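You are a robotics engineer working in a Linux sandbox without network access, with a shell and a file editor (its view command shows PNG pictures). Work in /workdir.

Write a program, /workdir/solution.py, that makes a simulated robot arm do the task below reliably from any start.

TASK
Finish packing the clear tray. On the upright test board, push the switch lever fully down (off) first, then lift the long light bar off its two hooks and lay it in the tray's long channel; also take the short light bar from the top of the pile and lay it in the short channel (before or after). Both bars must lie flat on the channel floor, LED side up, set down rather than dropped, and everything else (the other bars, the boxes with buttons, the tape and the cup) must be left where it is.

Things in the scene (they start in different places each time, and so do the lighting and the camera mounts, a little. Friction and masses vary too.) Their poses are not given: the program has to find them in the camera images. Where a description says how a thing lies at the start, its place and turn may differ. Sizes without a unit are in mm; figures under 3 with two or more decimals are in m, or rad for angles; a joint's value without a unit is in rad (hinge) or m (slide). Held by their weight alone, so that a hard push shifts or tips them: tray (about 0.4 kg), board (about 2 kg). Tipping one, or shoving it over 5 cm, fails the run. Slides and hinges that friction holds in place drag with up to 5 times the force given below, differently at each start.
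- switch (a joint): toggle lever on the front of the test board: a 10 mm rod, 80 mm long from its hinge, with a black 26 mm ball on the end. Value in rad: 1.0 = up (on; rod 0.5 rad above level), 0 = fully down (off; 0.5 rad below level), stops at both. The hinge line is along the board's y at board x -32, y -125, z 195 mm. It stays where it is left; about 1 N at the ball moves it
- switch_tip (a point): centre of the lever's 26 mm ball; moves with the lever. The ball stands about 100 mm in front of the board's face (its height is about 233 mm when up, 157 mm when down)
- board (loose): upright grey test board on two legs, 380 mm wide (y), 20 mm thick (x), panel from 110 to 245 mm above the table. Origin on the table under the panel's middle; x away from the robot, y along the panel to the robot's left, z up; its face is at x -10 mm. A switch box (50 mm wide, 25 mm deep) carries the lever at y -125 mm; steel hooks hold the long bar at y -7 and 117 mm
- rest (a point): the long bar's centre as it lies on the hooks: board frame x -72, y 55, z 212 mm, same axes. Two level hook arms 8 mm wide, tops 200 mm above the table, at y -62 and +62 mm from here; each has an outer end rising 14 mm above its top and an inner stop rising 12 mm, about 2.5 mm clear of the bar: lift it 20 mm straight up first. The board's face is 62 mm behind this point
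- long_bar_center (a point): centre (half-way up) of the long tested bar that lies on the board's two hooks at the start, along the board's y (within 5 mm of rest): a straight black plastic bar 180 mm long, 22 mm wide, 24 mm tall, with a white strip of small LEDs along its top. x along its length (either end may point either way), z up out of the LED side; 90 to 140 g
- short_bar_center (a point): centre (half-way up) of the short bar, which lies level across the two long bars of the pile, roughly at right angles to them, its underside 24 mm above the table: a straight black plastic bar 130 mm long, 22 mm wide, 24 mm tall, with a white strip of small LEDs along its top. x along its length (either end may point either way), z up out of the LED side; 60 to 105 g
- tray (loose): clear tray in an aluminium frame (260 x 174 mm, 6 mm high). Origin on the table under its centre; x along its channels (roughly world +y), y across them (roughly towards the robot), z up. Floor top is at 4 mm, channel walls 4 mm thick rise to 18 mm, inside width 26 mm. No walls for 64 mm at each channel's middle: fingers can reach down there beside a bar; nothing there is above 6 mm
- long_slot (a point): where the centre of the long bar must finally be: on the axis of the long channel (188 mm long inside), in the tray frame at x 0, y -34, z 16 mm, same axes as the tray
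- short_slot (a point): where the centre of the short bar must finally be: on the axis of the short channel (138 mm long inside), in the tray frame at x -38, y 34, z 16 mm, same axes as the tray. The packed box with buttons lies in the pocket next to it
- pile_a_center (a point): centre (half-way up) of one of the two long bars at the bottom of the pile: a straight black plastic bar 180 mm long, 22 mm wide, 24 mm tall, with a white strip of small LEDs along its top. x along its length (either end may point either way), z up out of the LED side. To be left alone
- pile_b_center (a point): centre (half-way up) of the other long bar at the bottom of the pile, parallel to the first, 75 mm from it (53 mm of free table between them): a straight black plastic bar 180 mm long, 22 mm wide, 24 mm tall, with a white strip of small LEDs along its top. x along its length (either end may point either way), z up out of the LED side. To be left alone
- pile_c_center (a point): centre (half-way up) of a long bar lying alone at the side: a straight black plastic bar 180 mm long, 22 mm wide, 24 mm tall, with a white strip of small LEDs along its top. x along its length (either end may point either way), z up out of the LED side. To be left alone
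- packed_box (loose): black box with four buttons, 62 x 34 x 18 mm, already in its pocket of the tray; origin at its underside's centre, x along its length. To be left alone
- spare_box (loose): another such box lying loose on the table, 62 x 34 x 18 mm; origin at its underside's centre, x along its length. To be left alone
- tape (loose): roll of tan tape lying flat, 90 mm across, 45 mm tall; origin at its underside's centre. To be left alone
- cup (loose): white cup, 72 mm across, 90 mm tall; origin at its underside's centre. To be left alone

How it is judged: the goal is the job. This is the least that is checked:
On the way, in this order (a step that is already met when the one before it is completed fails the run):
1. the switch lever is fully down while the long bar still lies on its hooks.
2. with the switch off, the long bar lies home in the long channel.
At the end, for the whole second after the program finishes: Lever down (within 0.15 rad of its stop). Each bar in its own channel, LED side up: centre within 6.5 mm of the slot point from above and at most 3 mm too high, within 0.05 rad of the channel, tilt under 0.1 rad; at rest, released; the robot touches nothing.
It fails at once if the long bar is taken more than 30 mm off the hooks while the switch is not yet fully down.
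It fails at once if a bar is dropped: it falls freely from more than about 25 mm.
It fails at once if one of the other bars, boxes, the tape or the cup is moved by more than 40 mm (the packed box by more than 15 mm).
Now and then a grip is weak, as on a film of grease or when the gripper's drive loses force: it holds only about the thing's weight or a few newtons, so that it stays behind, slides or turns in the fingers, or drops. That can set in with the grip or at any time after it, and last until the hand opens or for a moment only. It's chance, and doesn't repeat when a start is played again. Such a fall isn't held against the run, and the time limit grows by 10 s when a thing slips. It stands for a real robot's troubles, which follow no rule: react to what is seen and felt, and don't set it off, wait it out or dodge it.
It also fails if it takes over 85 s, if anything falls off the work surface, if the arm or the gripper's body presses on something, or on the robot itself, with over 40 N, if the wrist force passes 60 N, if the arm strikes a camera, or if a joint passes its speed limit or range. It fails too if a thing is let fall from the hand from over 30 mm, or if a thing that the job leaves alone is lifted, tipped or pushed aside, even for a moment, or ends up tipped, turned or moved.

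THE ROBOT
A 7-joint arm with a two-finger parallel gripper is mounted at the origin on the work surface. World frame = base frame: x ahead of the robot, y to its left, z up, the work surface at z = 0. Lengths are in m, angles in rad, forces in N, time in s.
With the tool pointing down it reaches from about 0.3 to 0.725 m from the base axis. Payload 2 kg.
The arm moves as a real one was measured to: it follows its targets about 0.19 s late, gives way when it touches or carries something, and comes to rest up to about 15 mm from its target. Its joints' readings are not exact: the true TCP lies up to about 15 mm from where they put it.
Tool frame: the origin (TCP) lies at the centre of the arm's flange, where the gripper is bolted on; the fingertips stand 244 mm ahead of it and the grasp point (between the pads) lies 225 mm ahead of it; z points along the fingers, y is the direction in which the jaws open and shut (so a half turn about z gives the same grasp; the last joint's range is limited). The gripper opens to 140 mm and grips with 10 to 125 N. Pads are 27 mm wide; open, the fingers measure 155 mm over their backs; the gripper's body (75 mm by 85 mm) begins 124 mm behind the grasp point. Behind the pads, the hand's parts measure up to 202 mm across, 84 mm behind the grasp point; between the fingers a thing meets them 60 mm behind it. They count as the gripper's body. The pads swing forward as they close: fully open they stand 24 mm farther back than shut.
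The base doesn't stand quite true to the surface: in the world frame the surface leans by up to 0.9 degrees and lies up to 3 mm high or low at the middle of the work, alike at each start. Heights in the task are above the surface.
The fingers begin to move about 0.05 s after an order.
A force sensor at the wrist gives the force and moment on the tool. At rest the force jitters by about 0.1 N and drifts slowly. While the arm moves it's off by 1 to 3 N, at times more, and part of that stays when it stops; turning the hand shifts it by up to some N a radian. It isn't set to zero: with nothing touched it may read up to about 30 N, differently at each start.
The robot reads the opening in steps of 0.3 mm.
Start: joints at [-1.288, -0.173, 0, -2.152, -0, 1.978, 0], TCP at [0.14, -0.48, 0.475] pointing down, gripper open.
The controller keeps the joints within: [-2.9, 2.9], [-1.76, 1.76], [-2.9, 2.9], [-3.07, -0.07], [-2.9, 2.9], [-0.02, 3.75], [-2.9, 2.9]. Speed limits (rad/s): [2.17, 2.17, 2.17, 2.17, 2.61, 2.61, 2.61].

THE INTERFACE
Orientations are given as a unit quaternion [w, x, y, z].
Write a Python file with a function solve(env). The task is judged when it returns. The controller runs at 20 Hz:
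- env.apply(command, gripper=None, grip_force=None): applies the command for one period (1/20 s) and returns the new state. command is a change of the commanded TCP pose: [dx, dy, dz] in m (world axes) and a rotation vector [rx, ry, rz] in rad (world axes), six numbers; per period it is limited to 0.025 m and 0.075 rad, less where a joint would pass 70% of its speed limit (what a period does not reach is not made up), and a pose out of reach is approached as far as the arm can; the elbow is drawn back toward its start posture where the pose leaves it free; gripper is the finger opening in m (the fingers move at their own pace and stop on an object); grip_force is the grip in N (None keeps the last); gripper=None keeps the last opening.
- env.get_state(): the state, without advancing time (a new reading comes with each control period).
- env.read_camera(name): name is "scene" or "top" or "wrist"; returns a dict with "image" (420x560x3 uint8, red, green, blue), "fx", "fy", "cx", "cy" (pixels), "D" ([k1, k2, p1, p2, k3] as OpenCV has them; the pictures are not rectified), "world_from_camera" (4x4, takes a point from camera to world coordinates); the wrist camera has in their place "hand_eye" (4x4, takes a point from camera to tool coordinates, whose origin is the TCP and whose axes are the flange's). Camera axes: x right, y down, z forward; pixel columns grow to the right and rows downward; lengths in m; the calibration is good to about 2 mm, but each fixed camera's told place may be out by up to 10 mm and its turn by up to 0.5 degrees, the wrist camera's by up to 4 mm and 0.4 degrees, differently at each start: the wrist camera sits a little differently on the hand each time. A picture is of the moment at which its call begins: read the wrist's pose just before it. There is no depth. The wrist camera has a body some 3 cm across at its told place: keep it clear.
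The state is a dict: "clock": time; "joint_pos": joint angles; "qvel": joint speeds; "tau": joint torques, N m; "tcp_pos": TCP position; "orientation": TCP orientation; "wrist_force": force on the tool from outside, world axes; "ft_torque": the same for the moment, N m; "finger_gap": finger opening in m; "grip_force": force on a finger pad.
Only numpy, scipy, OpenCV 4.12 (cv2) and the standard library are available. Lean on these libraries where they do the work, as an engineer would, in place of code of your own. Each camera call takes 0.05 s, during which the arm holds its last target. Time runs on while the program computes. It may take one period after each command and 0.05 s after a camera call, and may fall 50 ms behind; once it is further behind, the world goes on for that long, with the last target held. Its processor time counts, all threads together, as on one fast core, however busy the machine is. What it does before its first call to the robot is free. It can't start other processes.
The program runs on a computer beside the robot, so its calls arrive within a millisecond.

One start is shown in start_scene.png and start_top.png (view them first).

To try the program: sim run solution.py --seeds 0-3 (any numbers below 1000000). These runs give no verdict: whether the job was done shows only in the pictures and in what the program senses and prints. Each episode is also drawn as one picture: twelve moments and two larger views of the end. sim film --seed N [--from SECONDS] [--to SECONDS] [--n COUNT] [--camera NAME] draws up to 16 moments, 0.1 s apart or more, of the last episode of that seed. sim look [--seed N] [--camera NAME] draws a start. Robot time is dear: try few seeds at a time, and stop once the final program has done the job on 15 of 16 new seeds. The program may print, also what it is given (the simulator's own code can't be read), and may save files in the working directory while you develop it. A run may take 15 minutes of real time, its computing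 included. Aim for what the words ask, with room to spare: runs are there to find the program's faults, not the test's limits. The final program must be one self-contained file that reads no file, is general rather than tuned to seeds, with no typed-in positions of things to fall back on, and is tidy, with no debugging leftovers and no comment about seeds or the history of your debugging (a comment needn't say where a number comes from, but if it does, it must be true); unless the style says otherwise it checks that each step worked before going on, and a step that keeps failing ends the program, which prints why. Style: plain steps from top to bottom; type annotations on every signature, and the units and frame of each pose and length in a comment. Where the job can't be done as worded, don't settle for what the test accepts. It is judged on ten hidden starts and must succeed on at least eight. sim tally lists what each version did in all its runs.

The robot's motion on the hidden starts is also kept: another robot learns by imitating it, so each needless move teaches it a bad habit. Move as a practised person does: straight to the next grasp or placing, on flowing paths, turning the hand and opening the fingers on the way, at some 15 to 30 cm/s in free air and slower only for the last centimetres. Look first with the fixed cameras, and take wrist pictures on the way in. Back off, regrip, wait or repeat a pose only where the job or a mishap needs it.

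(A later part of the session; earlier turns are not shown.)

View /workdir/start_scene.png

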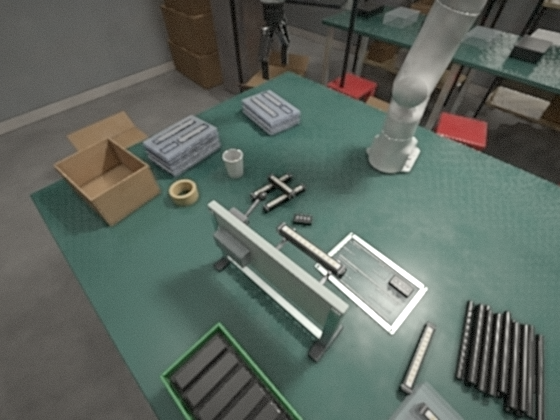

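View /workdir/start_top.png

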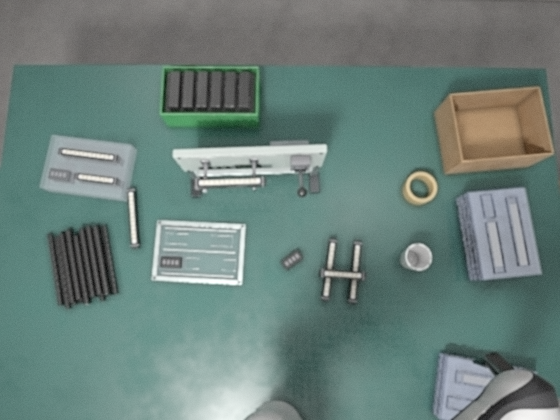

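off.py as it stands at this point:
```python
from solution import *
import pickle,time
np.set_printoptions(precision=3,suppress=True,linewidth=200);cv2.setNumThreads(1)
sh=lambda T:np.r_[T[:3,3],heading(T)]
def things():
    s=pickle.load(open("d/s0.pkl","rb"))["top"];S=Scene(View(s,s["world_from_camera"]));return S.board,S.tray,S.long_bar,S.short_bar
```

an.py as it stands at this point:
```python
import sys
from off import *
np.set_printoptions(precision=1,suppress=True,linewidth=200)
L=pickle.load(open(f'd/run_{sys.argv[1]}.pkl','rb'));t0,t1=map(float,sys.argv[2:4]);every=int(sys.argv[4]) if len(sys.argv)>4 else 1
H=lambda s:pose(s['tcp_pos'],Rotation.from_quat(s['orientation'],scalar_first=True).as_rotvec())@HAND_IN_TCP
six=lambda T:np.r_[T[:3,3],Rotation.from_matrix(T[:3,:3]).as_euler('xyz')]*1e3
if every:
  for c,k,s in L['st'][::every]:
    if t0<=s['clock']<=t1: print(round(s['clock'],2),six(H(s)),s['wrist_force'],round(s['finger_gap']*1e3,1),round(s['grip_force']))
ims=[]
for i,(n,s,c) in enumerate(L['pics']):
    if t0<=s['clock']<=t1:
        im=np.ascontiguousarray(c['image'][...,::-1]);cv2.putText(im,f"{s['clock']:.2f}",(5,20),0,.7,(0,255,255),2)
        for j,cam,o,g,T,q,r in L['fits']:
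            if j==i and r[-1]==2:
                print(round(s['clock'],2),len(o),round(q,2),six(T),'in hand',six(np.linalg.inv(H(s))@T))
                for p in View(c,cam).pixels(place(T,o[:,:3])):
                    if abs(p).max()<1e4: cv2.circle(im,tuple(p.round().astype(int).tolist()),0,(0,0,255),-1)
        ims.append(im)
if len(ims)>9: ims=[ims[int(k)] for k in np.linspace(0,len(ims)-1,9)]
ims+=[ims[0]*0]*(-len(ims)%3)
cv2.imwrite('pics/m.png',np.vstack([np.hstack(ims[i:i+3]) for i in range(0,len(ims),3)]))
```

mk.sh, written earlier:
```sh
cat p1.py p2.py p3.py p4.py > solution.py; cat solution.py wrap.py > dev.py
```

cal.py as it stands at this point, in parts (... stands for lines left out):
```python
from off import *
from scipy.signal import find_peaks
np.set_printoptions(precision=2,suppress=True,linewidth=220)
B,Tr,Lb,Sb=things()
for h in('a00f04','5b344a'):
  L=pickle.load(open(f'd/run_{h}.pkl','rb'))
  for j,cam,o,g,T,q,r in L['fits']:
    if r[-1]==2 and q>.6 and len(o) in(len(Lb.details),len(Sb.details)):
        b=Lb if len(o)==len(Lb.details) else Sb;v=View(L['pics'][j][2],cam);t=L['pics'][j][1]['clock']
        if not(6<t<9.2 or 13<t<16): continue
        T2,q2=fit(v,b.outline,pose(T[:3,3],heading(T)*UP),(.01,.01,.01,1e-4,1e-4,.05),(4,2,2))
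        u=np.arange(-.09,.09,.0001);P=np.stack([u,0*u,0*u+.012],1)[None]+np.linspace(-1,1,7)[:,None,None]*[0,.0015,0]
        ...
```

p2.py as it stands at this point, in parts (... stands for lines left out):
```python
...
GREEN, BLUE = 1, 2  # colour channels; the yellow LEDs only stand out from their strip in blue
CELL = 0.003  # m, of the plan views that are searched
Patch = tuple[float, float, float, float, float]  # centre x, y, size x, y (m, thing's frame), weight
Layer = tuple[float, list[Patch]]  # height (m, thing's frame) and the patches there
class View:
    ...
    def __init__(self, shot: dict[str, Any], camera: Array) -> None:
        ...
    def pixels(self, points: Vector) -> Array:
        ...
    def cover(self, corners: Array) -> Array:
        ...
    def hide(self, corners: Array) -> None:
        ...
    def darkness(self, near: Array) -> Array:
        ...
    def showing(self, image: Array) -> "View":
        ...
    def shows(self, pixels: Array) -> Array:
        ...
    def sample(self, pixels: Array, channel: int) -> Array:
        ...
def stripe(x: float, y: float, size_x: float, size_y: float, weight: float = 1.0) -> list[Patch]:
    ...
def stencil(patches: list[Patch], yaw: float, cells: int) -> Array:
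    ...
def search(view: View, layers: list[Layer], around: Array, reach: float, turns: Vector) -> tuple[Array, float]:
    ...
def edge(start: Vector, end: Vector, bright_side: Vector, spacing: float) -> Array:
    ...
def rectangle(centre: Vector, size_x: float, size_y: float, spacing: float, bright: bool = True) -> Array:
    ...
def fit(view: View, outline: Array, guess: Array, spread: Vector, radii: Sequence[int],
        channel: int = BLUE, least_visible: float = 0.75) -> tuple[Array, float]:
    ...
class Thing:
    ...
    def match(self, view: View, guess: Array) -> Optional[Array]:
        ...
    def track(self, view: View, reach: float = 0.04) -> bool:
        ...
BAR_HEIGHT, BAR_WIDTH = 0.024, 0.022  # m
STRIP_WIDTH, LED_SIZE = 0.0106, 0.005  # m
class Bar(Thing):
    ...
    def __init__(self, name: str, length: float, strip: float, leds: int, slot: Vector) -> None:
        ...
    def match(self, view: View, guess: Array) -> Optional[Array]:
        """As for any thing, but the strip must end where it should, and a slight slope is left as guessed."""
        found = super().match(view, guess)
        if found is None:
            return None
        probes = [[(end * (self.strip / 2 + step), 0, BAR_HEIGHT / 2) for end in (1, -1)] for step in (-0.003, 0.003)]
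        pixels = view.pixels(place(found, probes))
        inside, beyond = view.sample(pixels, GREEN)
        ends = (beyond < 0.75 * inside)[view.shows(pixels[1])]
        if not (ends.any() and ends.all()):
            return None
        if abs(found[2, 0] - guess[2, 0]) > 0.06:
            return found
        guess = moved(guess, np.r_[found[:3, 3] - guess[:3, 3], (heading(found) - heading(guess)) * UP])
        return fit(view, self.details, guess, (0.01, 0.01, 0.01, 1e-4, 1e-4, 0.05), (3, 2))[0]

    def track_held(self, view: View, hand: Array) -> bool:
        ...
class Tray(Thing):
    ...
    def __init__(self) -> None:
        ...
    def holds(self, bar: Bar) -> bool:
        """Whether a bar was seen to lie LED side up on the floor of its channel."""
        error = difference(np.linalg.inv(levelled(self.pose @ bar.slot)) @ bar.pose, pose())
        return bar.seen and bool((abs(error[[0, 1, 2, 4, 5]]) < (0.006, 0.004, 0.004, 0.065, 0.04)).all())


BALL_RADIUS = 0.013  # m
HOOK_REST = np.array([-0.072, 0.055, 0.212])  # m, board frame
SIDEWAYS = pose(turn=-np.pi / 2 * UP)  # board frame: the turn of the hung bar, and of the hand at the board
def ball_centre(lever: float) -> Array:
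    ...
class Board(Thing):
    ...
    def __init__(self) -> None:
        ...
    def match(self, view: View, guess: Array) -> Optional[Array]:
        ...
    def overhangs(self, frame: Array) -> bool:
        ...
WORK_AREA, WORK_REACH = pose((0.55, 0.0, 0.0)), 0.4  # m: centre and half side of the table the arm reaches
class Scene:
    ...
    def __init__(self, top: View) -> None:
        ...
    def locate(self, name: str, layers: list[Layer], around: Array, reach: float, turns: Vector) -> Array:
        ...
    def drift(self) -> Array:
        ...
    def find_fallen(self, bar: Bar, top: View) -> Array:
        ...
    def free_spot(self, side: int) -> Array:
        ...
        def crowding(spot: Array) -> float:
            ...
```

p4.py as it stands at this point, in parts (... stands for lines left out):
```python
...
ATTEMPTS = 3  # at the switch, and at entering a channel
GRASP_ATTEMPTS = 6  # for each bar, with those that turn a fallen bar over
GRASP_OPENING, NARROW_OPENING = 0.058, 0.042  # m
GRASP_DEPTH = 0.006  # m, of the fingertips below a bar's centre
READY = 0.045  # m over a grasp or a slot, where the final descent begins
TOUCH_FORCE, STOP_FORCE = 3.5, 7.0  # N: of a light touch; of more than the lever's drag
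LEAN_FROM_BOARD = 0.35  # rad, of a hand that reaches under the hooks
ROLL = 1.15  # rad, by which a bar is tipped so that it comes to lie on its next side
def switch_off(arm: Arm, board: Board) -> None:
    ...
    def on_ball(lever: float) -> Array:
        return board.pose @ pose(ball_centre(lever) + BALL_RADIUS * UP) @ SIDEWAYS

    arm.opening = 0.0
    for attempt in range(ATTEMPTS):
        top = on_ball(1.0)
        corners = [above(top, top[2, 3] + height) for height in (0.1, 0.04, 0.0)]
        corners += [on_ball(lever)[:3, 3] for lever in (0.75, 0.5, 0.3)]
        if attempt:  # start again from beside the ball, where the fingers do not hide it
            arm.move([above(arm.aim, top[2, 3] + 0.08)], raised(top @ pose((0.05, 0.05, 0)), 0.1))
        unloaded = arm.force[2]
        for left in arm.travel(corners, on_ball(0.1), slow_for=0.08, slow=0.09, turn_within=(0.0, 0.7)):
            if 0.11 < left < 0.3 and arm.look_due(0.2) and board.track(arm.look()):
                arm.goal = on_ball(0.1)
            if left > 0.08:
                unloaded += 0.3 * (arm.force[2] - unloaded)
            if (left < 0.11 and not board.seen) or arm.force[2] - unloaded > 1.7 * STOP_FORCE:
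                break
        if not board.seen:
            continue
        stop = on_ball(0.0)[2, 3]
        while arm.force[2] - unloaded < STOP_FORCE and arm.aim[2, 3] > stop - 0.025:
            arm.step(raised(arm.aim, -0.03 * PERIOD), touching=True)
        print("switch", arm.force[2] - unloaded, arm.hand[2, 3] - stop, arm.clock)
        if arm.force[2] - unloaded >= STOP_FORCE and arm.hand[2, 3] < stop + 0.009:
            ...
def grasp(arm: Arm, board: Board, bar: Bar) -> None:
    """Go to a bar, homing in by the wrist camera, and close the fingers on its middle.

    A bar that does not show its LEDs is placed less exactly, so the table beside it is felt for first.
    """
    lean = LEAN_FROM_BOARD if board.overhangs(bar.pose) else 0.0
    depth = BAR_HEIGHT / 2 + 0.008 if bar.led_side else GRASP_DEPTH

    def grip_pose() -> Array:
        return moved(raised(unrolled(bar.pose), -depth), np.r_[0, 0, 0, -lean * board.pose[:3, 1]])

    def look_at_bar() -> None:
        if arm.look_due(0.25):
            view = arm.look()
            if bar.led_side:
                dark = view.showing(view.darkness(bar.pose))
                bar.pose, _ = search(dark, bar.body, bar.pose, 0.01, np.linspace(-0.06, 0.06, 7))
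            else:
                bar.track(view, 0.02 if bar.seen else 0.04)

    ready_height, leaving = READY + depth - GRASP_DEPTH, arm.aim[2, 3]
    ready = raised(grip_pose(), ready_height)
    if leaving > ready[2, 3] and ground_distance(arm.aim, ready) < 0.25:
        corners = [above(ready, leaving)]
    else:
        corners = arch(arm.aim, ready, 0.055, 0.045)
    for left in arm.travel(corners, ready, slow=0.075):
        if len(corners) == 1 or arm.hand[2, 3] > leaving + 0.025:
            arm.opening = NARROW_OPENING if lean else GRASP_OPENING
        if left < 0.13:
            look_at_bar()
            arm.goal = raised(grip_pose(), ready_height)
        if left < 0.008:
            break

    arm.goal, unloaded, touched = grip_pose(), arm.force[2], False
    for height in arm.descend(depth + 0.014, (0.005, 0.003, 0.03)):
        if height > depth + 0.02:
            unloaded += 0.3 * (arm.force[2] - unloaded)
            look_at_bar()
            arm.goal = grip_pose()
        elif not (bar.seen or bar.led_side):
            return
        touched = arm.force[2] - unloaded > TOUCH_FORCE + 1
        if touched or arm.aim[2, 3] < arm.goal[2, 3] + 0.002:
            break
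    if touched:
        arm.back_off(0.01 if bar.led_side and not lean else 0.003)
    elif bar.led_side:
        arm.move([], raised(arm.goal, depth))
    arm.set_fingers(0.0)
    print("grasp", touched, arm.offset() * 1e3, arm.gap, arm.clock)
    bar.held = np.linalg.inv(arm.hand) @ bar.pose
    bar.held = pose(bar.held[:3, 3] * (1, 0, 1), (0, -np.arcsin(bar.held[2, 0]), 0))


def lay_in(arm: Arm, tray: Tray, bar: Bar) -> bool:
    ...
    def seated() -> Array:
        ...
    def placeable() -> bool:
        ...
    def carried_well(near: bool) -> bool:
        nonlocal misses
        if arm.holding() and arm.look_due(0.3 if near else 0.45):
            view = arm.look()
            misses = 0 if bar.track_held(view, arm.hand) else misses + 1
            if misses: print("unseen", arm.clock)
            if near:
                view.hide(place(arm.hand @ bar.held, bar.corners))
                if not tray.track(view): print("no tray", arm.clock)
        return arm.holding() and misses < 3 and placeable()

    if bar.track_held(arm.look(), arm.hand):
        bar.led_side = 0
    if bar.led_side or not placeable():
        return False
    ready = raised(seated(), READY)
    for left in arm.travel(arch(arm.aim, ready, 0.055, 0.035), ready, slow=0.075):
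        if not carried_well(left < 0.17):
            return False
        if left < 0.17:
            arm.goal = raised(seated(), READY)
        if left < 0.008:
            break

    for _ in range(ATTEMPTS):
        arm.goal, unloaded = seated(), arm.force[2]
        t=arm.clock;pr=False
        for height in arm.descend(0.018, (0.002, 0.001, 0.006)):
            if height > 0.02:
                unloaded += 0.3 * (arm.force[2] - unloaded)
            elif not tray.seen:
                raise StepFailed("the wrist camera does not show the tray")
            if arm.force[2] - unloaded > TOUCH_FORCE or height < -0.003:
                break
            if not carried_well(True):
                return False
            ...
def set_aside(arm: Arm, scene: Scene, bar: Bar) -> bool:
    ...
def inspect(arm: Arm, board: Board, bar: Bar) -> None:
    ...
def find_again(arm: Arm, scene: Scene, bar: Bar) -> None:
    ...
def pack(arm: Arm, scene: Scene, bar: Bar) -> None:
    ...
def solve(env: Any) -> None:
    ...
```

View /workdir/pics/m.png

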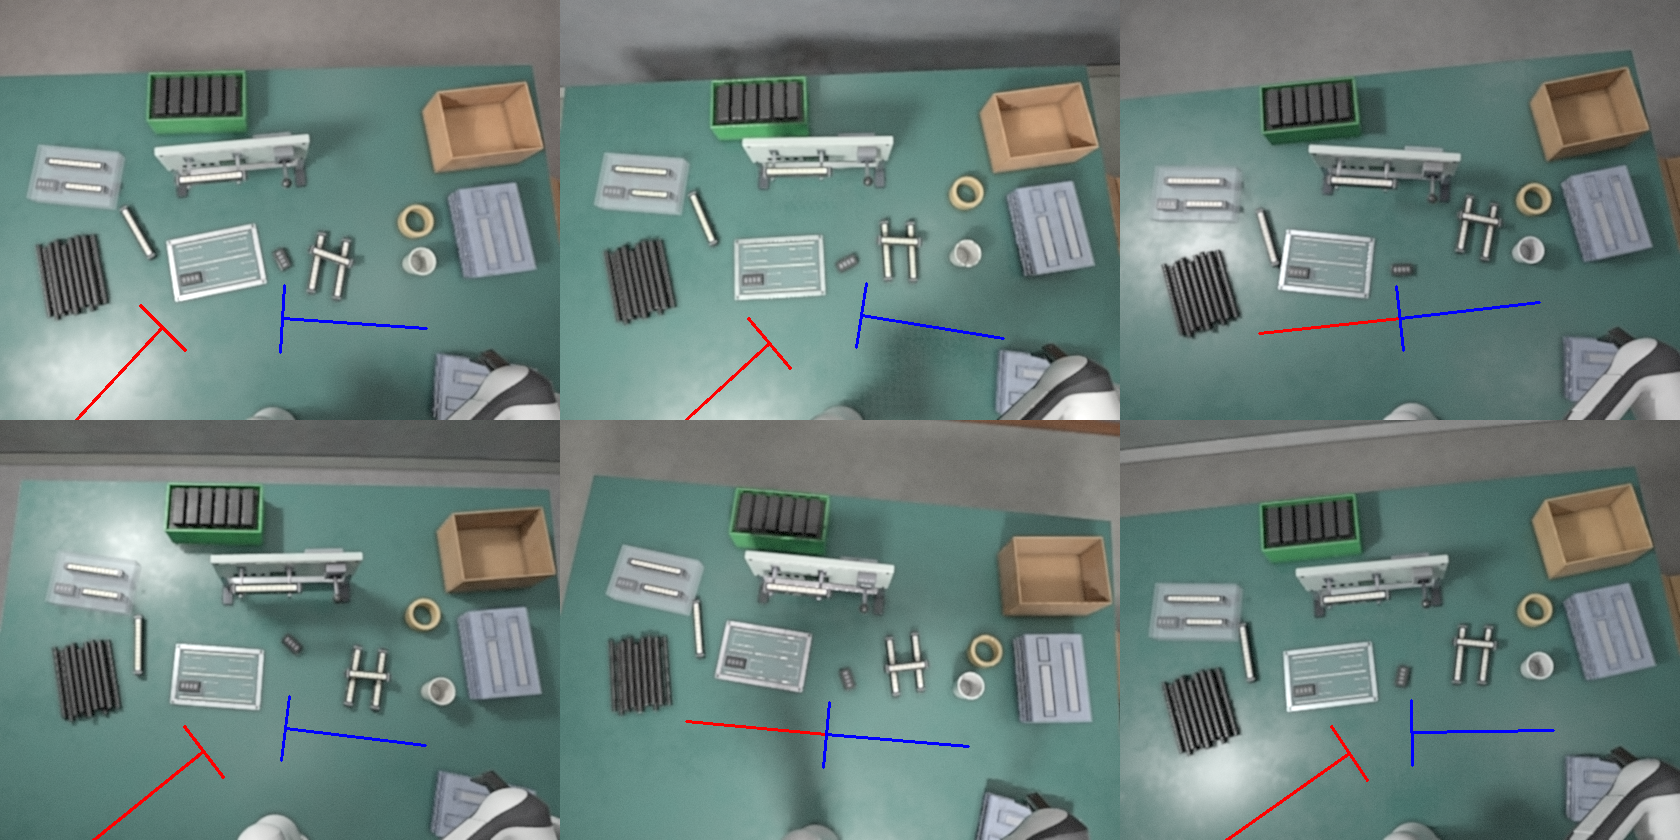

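```bash
cd /workdir; cat > pl.py <<'E'
import sys
from off import *
rows=[]
for h in sys.argv[1:]:
    L=pickle.load(open(f'd/run_{h}.pkl','rb'));H=lambda s:pose(s['tcp_pos'],Rotation.from_quat(s['orientation'],scalar_first=True).as_rotvec())@HAND_IN_TCP
    t=np.array([s['clock'] for c,k,s in L['st']]);P=np.array([H(s)[:3,3] for c,k,s in L['st']]);v=np.linalg.norm(np.gradient(P,t,axis=0),axis=1);F=np.array([s['wrist_force'] for c,k,s in L['st']]);F-=F[0];g=np.array([s['finger_gap'] for c,k,s in L['st']])
    im=np.full((380,1600,3),255,np.uint8);sx=1580/t[-1]
    for k in range(int(t[-1])+1): cv2.line(im,(int(k*sx),0),(int(k*sx),380),(225,)*3);cv2.putText(im,str(k),(int(k*sx),375),0,.4,(0,0,0))
    for k in range(4): cv2.line(im,(0,360-k*100),(1600,360-k*100),(200,)*3)
    for y,c in((v*1e3,(0,0,255)),(P[:,2]*1e3,(255,0,0)),(F[:,2]*10+100,(0,160,0)),(g*1e3,(0,0,0)),(np.hypot(*F[:,:2].T)*10,(200,0,200))): cv2.polylines(im,[np.c_[t*sx,360-y].astype(np.int32)],False,c,1,cv2.LINE_AA)
    rows.append(im)
cv2.imwrite('pics/z.png',np.vstack(rows))
E
python3 pl.py fb9d56 902816 fc7266; python3 an.py fc7266 17 22 0 | awk '$2==132'| cut -c1-150; ls -t pics | head -5
```

View /workdir/pics/z.png

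View /workdir/pics/m.png

```text
m.png
z.png
film_23_5.png
film_23_4.png
film_23_3.png
```

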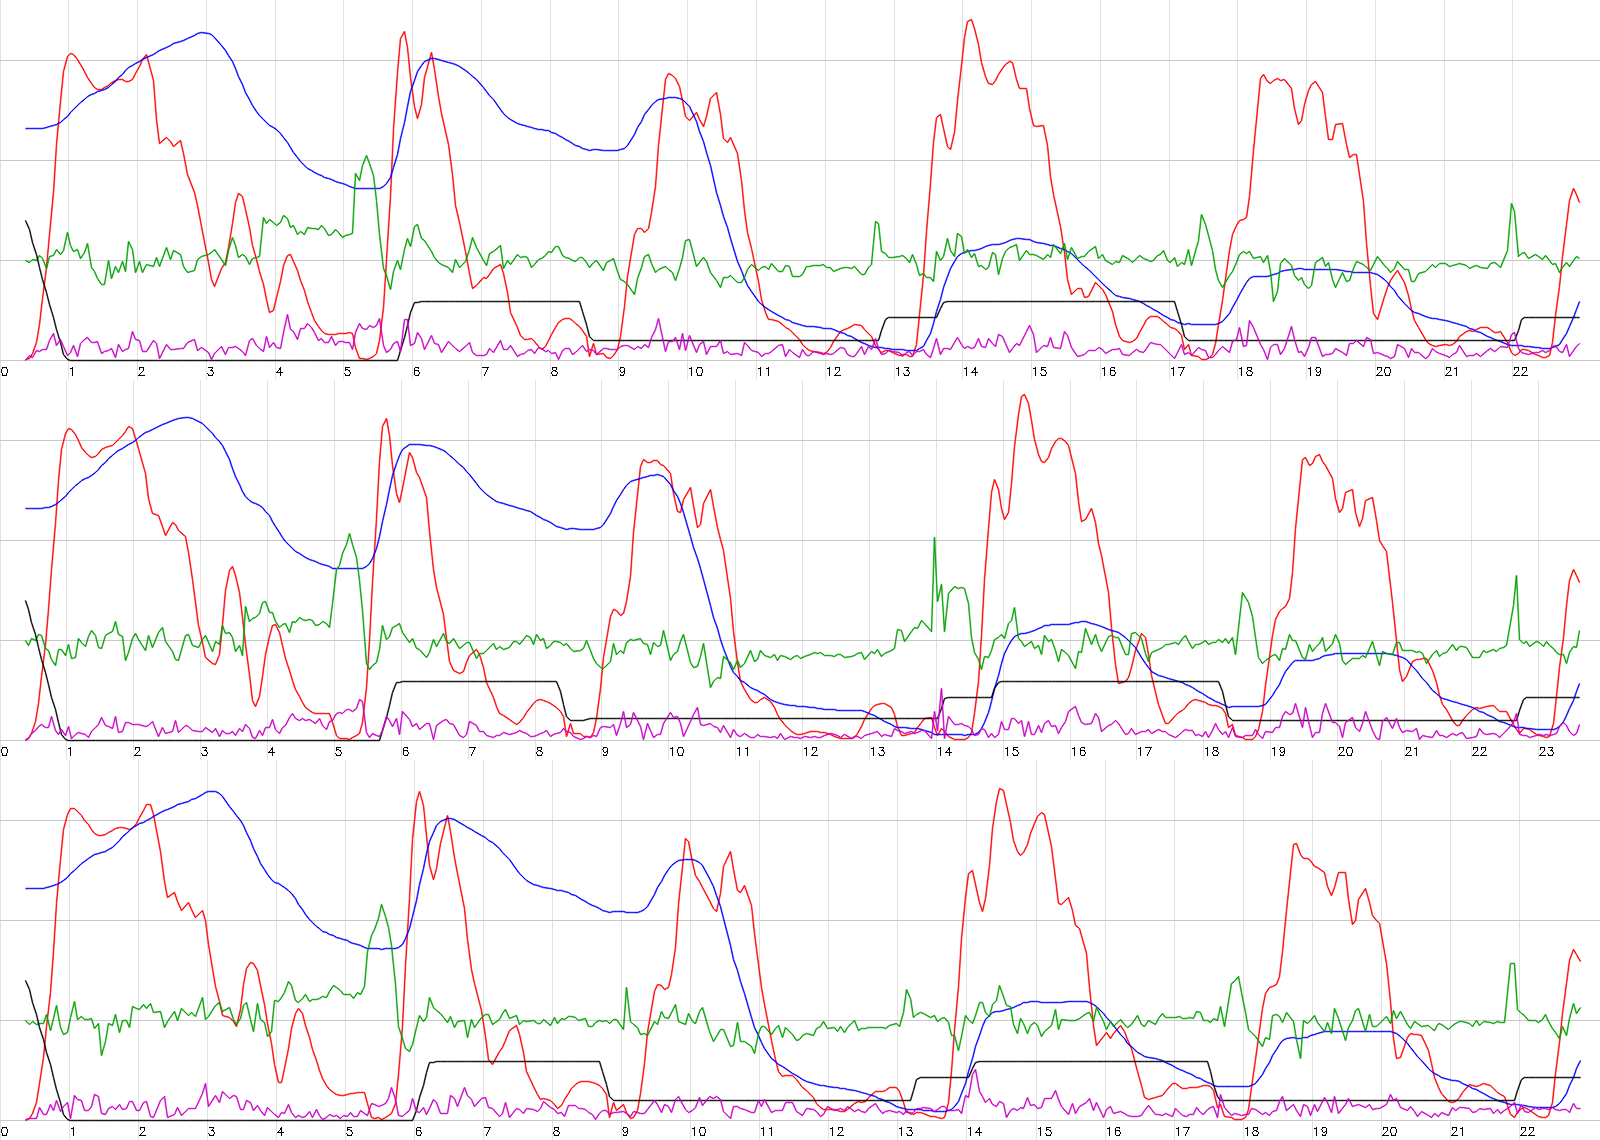

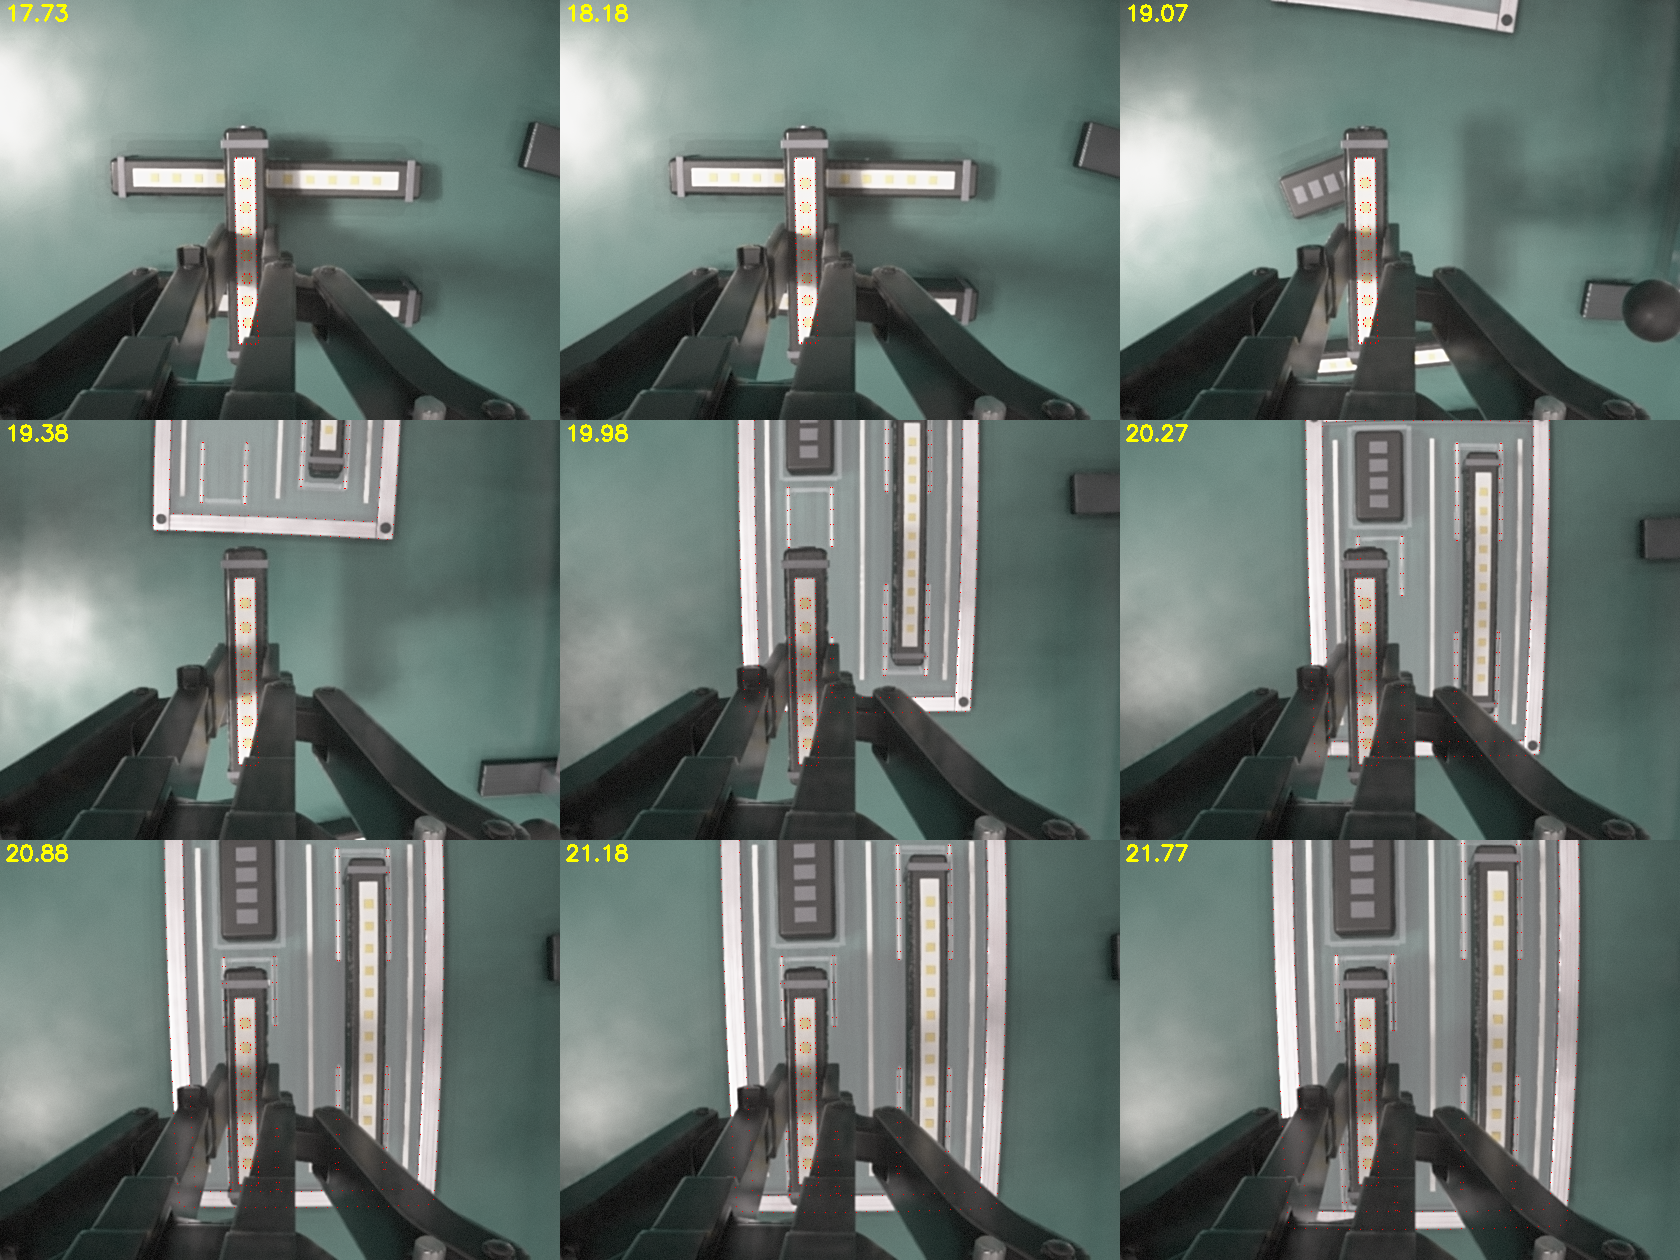

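```bash
cd /workdir; python3 - <<'E'
s=open('p2.py').read()
s=s.replace("guess[2, 0]) > 0.06:","guess[2, 0]) > 0.0012 / self.strip**2:  # a shorter strip shows its slope less")
s=s.replace("(0.006, 0.004, 0.004, 0.065, 0.04)","(0.006, 0.004, 0.004, 0.05, 0.04)")
open('p2.py','w').write(s)
s=open('p4.py').read()
s=s.replace('''        stop = on_ball(0.0)[2, 3]
        while arm.force[2] - unloaded < STOP_FORCE and arm.aim[2, 3] > stop - 0.025:
            arm.step(raised(arm.aim, -0.03 * PERIOD), touching=True)
''','''        stop, stalled = on_ball(0.0)[2, 3], False
        while not stalled and arm.aim[2, 3] > stop - 0.03:
            before = arm.hand[2, 3]
            arm.step(raised(arm.aim, -0.03 * PERIOD), touching=True)
            stalled = arm.force[2] - unloaded > STOP_FORCE and before - arm.hand[2, 3] < 0.0004
''').replace("if arm.force[2] - unloaded >= STOP_FORCE and arm.hand[2, 3] < stop + 0.009:","if stalled and arm.hand[2, 3] < stop + 0.007:")
s=s.replace("arm.descend(depth + 0.014, (0.005, 0.003, 0.03))","arm.descend(depth + 0.014, (0.008, 0.004, 0.04))").replace("arm.aim[2, 3] < arm.goal[2, 3] + 0.002","arm.aim[2, 3] < arm.goal[2, 3]")
s=s.replace('''height < -0.003:
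                break
            if not carried_well(True):
''','''height < -0.0025:
                break
            if not (carried_well(True) if height > 0.008 else arm.holding()):
''').replace("(0.002, 0.001, 0.006)","(0.0025, 0.001, 0.007)")
open('p4.py','w').write(s)
E
cat > drop.sh <<'E'
# usage: drop.sh grasp_no delay seed
sh mk.sh; cp dev.py drop.py; cat >> drop.py <<X

_D=dict(n=0,t=None,was=False,done=0)
def _tamper(s,k):
    st=s.e.get_state();h=k['gripper']==0 and st['grip_force']>10 and st['finger_gap']>.015
    if h and not _D['was'] and _D['t'] is None:
        _D['n']+=1
        if _D['n']==$1: _D['t']=st['clock']+$2
    _D['was']=h or (_D['was'] and k['gripper']==0)
    if _D['t'] and _D['t']<=st['clock']<_D['t']+.17: k=dict(k,gripper=.027)
    return k
_Env.tamper=_tamper
X
sim run drop.py --seeds $3 | grep -v -e '^1 run'
E
sh drop.sh 1 1.5 6; sh drop.sh 2 1.6 7
```

```text
seed 6: ran (30.37 s, 0.23 s of it while the program computed)
  peaks (forces smoothed over 0.04 s; joint_speed as a share of its limit): {'wrist_N': 12.21, 'joint_speed': 0.69}
  printed:
    switch 7.000810160419596 0.000993837700128286 4.975
    grasp False [ 0.  -0.3  0.4 -5.8] 0.019592 8.475
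    unseen 10.125
    the long bar is not in its channel: trying again 10.325
    fallen 35.265586853027344 [439. 201.  12.] 1.4999999999999998
    inspect 29.484304428100586 0 -1 [457.3 196.9  10.6] 17.325
    grasp True [-0.7  2.5 -6.4 -9.7] 0.024964 20.825
    the long bar is not in its channel: trying again 20.825
    aside 1 [323.8 -32.   10.6] 20.825
    aside down [ 0.4  0.6 -0.3  0.7] 7.29391246645886
    stopped: the long bar cannot be found again
    log 9a185d t 29.075
seed 6 drawn, picture: /workdir/pics/film_24_6.png
seed 7: ran (33.02 s, 0.23 s of it while the program computed)
  peaks (forces smoothed over 0.04 s; joint_speed as a share of its limit): {'wrist_N': 10.98, 'joint_speed': 0.44}
  printed:
    switch 7.584501094018336 0.003012480073824292 4.825
    grasp False [ 3.4  0.2  1.4 -2.2] 0.019592 8.325
    enter [ 1.   0.3 14.2  1.2] 1.549999999999999
    down 5.374318204004367 [ 0.8  0.9 -0.1  2.5] 12.675 [-3.8 -0.3  5. ] -0.009819366351014195
    placed True [ 1.1  1.1 -0.2  0.  -0.   2.4]
    grasp False [0.1 1.5 0.5 0.2] 0.019275999999999998 17.325
    the short bar is not in its channel: trying again 19.225
    fallen 38.5069580078125 [448.  15.  12.] 1.68
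    grasp False [ 0.5  0.7 -0.8 -0.2] 0.019908 27.425
    enter [-0.  -0.6 14.2 -0.7] 1.1999999999999993
    down 7.834539806267965 [ 0.   0.2  1.1 -0.8] 30.725 [-1.5 -0.2  8. ] -1.9183439089488038e-05
    placed True [ -0.9   0.3   1.4   0.   -0.  -11. ]
    log 34ae43 t 31.725
seed 7 drawn, picture: /workdir/pics/film_25_7.png
```

```bash
cd /workdir; python3 an.py 9a185d 16 30 0 >/dev/null; sim film --seed 6 --from 19.5 --to 29 --n 16 --camera wrist; cp pics/part_6_0.png pics/z2.png; python3 an.py 9a185d 24.5 28 3 | cut -c1-140;python3 an.py 9a185d 16 30 0 >/dev/null
```

View /workdir/pics/film_24_6.png

View /workdir/pics/z2.png

```text
picture: /workdir/pics/part_1_6.png
24.57 [ 321.8  -27.6   54.6 1161.1   -5.   -81.9] [-9.2 18.9  2.8] 25.0 51
24.73 [ 321.3  -29.2   49.8 1157.    -4.3  -87.3] [-10.3  18.    3.1] 25.0 51
24.88 [ 320.6  -31.2   44.7 1150.9   -3.4  -92.1] [-9.4 17.7  2.8] 25.0 51
25.02 [ 320.1  -30.5   38.5 1149.1   -2.   -93.2] [-9.3 18.1  2.6] 25.0 51
25.18 [ 320.8  -29.9   32.4 1150.4   -1.3  -93.7] [-9.  19.4  2.8] 25.0 51
25.32 [ 322.   -30.8   26.9 1151.3   -2.2  -95.9] [-9.3 17.8  3.7] 25.0 51
25.48 [ 322.4  -32.1   21.3 1150.9   -2.3  -98.9] [-9.3 17.9  3.4] 25.0 51
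25.62 [ 322.6  -32.2   15.6 1150.9   -1.9 -100.3] [-9.9 18.1  2. ] 25.0 51
25.77 [ 323.8  -31.5   11.3 1152.2   -0.9  -99.6] [-9.4 18.2  2.9] 25.0 51
25.93 [ 324.3  -31.6   10.3 1154.2    1.7 -100.3] [-13.1  15.4  10.3] 25.0 58
26.07 [ 324.3  -31.6   10.3 1154.3    2.2 -100.5] [-13.1  14.9  10.7] 25.0 58
26.23 [ 324.3  -31.6   10.4 1154.2    2.  -100.3] [-12.6  17.3   8.3] 25.0 56
26.38 [ 324.6  -30.1   13.8 1157.8    0.5  -94.6] [-9.3 19.4  4.6] 34.1 1
26.52 [ 324.6  -30.3   13.8 1157.4    1.3  -95.3] [-9.  19.1  4.4] 34.1 1
26.68 [ 324.8  -33.5   13.5 1155.6    0.6 -101.7] [-10.1  23.    5.9] 34.1 2
26.82 [ 324.2  -46.9   13.7 1148.5   -1.  -108.1] [-9.4 20.8  5.6] 34.1 1
26.98 [ 322.2  -64.9   17.1 1145.7   -1.3 -106.2] [-6.7 24.6 10.8] 43.6 5
27.12 [ 321.7  -64.7   23.6 1162.4   -2.7  -96.9] [-9.3 22.6  7.1] 57.8 3
27.27 [ 322.5  -69.4   24.2 1152.8   -2.3 -102.4] [-9.4 19.5  2.1] 58.1 0
27.43 [ 327.4  -84.6   32.2 1114.   -12.7 -115.2] [-10.   18.2  -1.3] 58.1 0
27.57 [ 332.8  -94.7   54.9 1043.5  -23.2 -114.8] [-9.4 17.3  1.1] 58.1 0
27.73 [ 339.7  -97.4   74.3  906.   -33.7 -109.9] [-11.   16.6   2.1] 58.1 0
27.88 [337.8 -95.7  83.4 734.5 -22.8 -94. ] [-9.  17.6  3.3] 58.1 0
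cp: cannot stat 'pics/part_6_0.png': No such file or directory
Traceback (most recent call last):
  File "/workdir/an.py", line 21, in <module>
    ims+=[ims[0]*0]*(-len(ims)%3)
          ~~~^^^
IndexError: list index out of range
```

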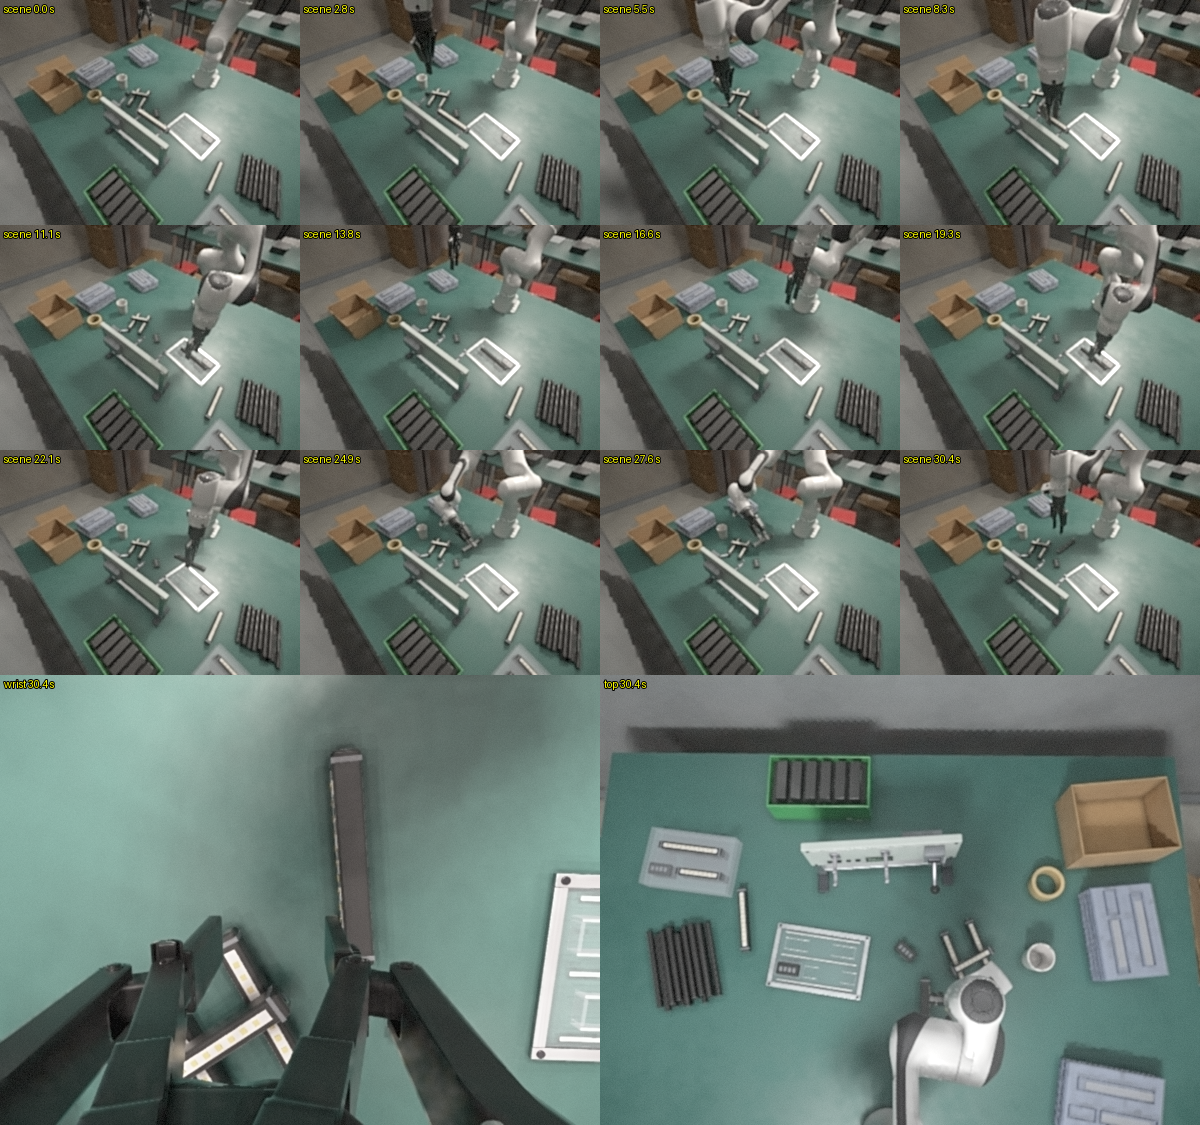

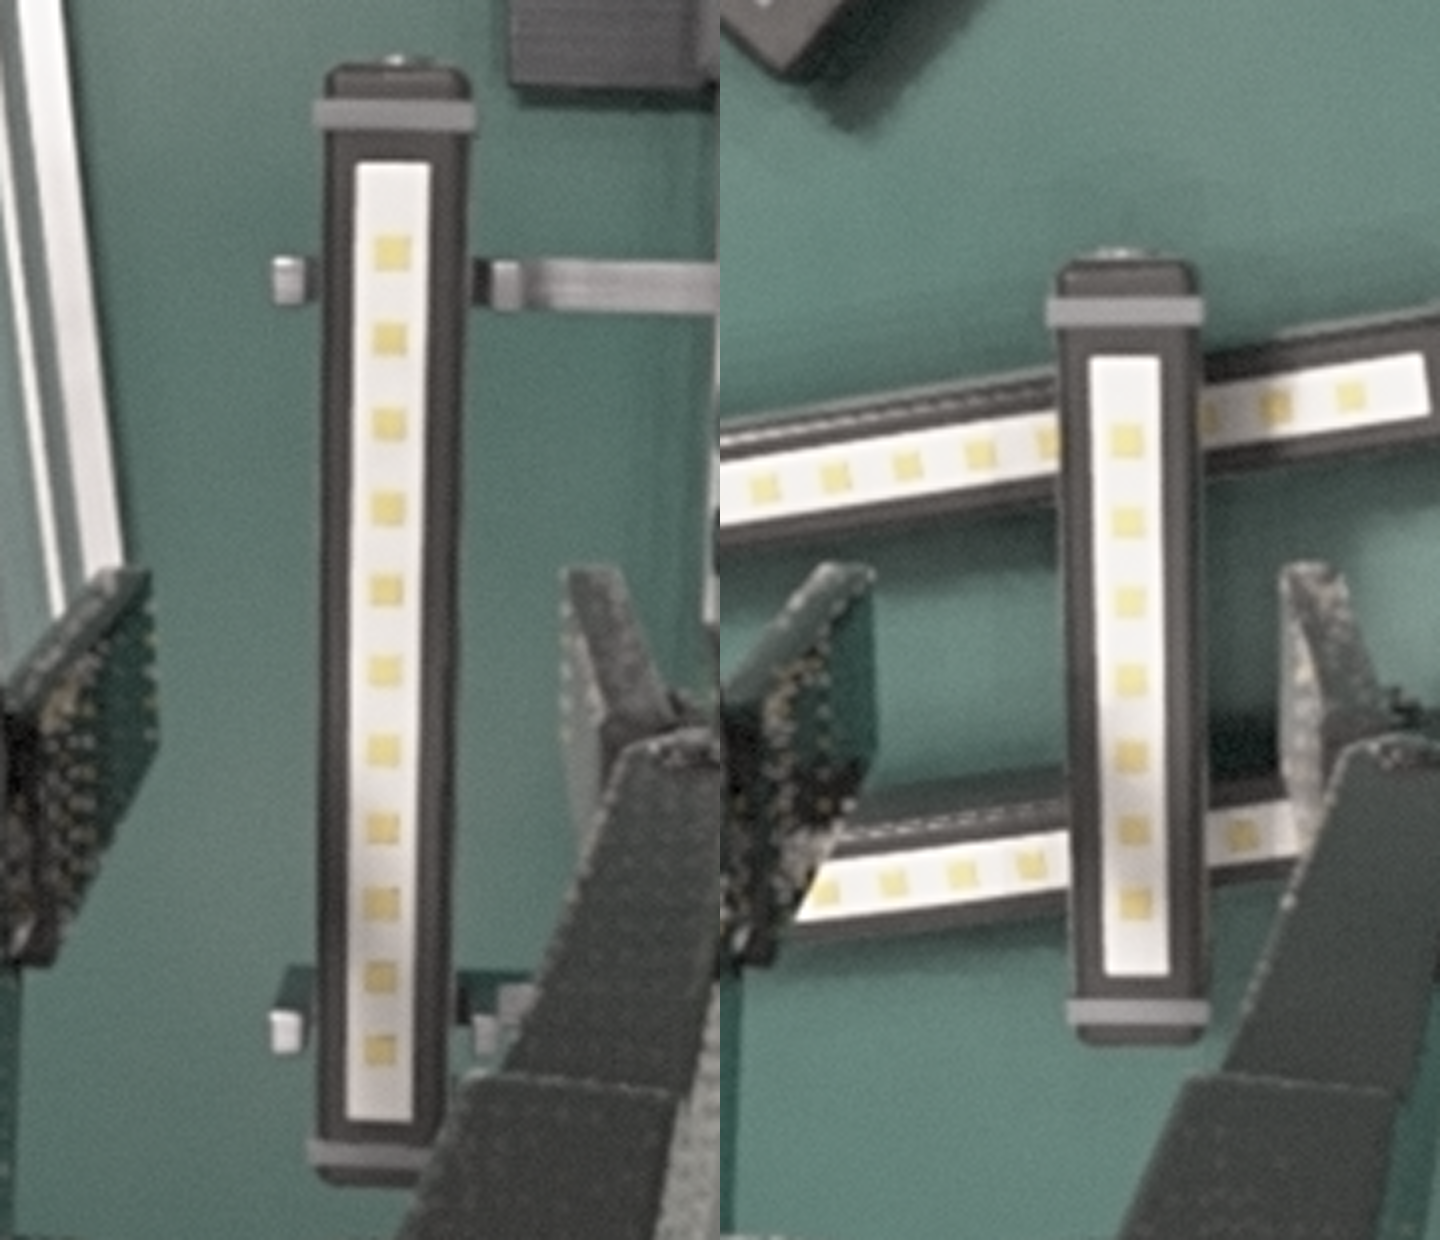

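View /workdir/pics/part_1_6.png

View /workdir/pics/m.png

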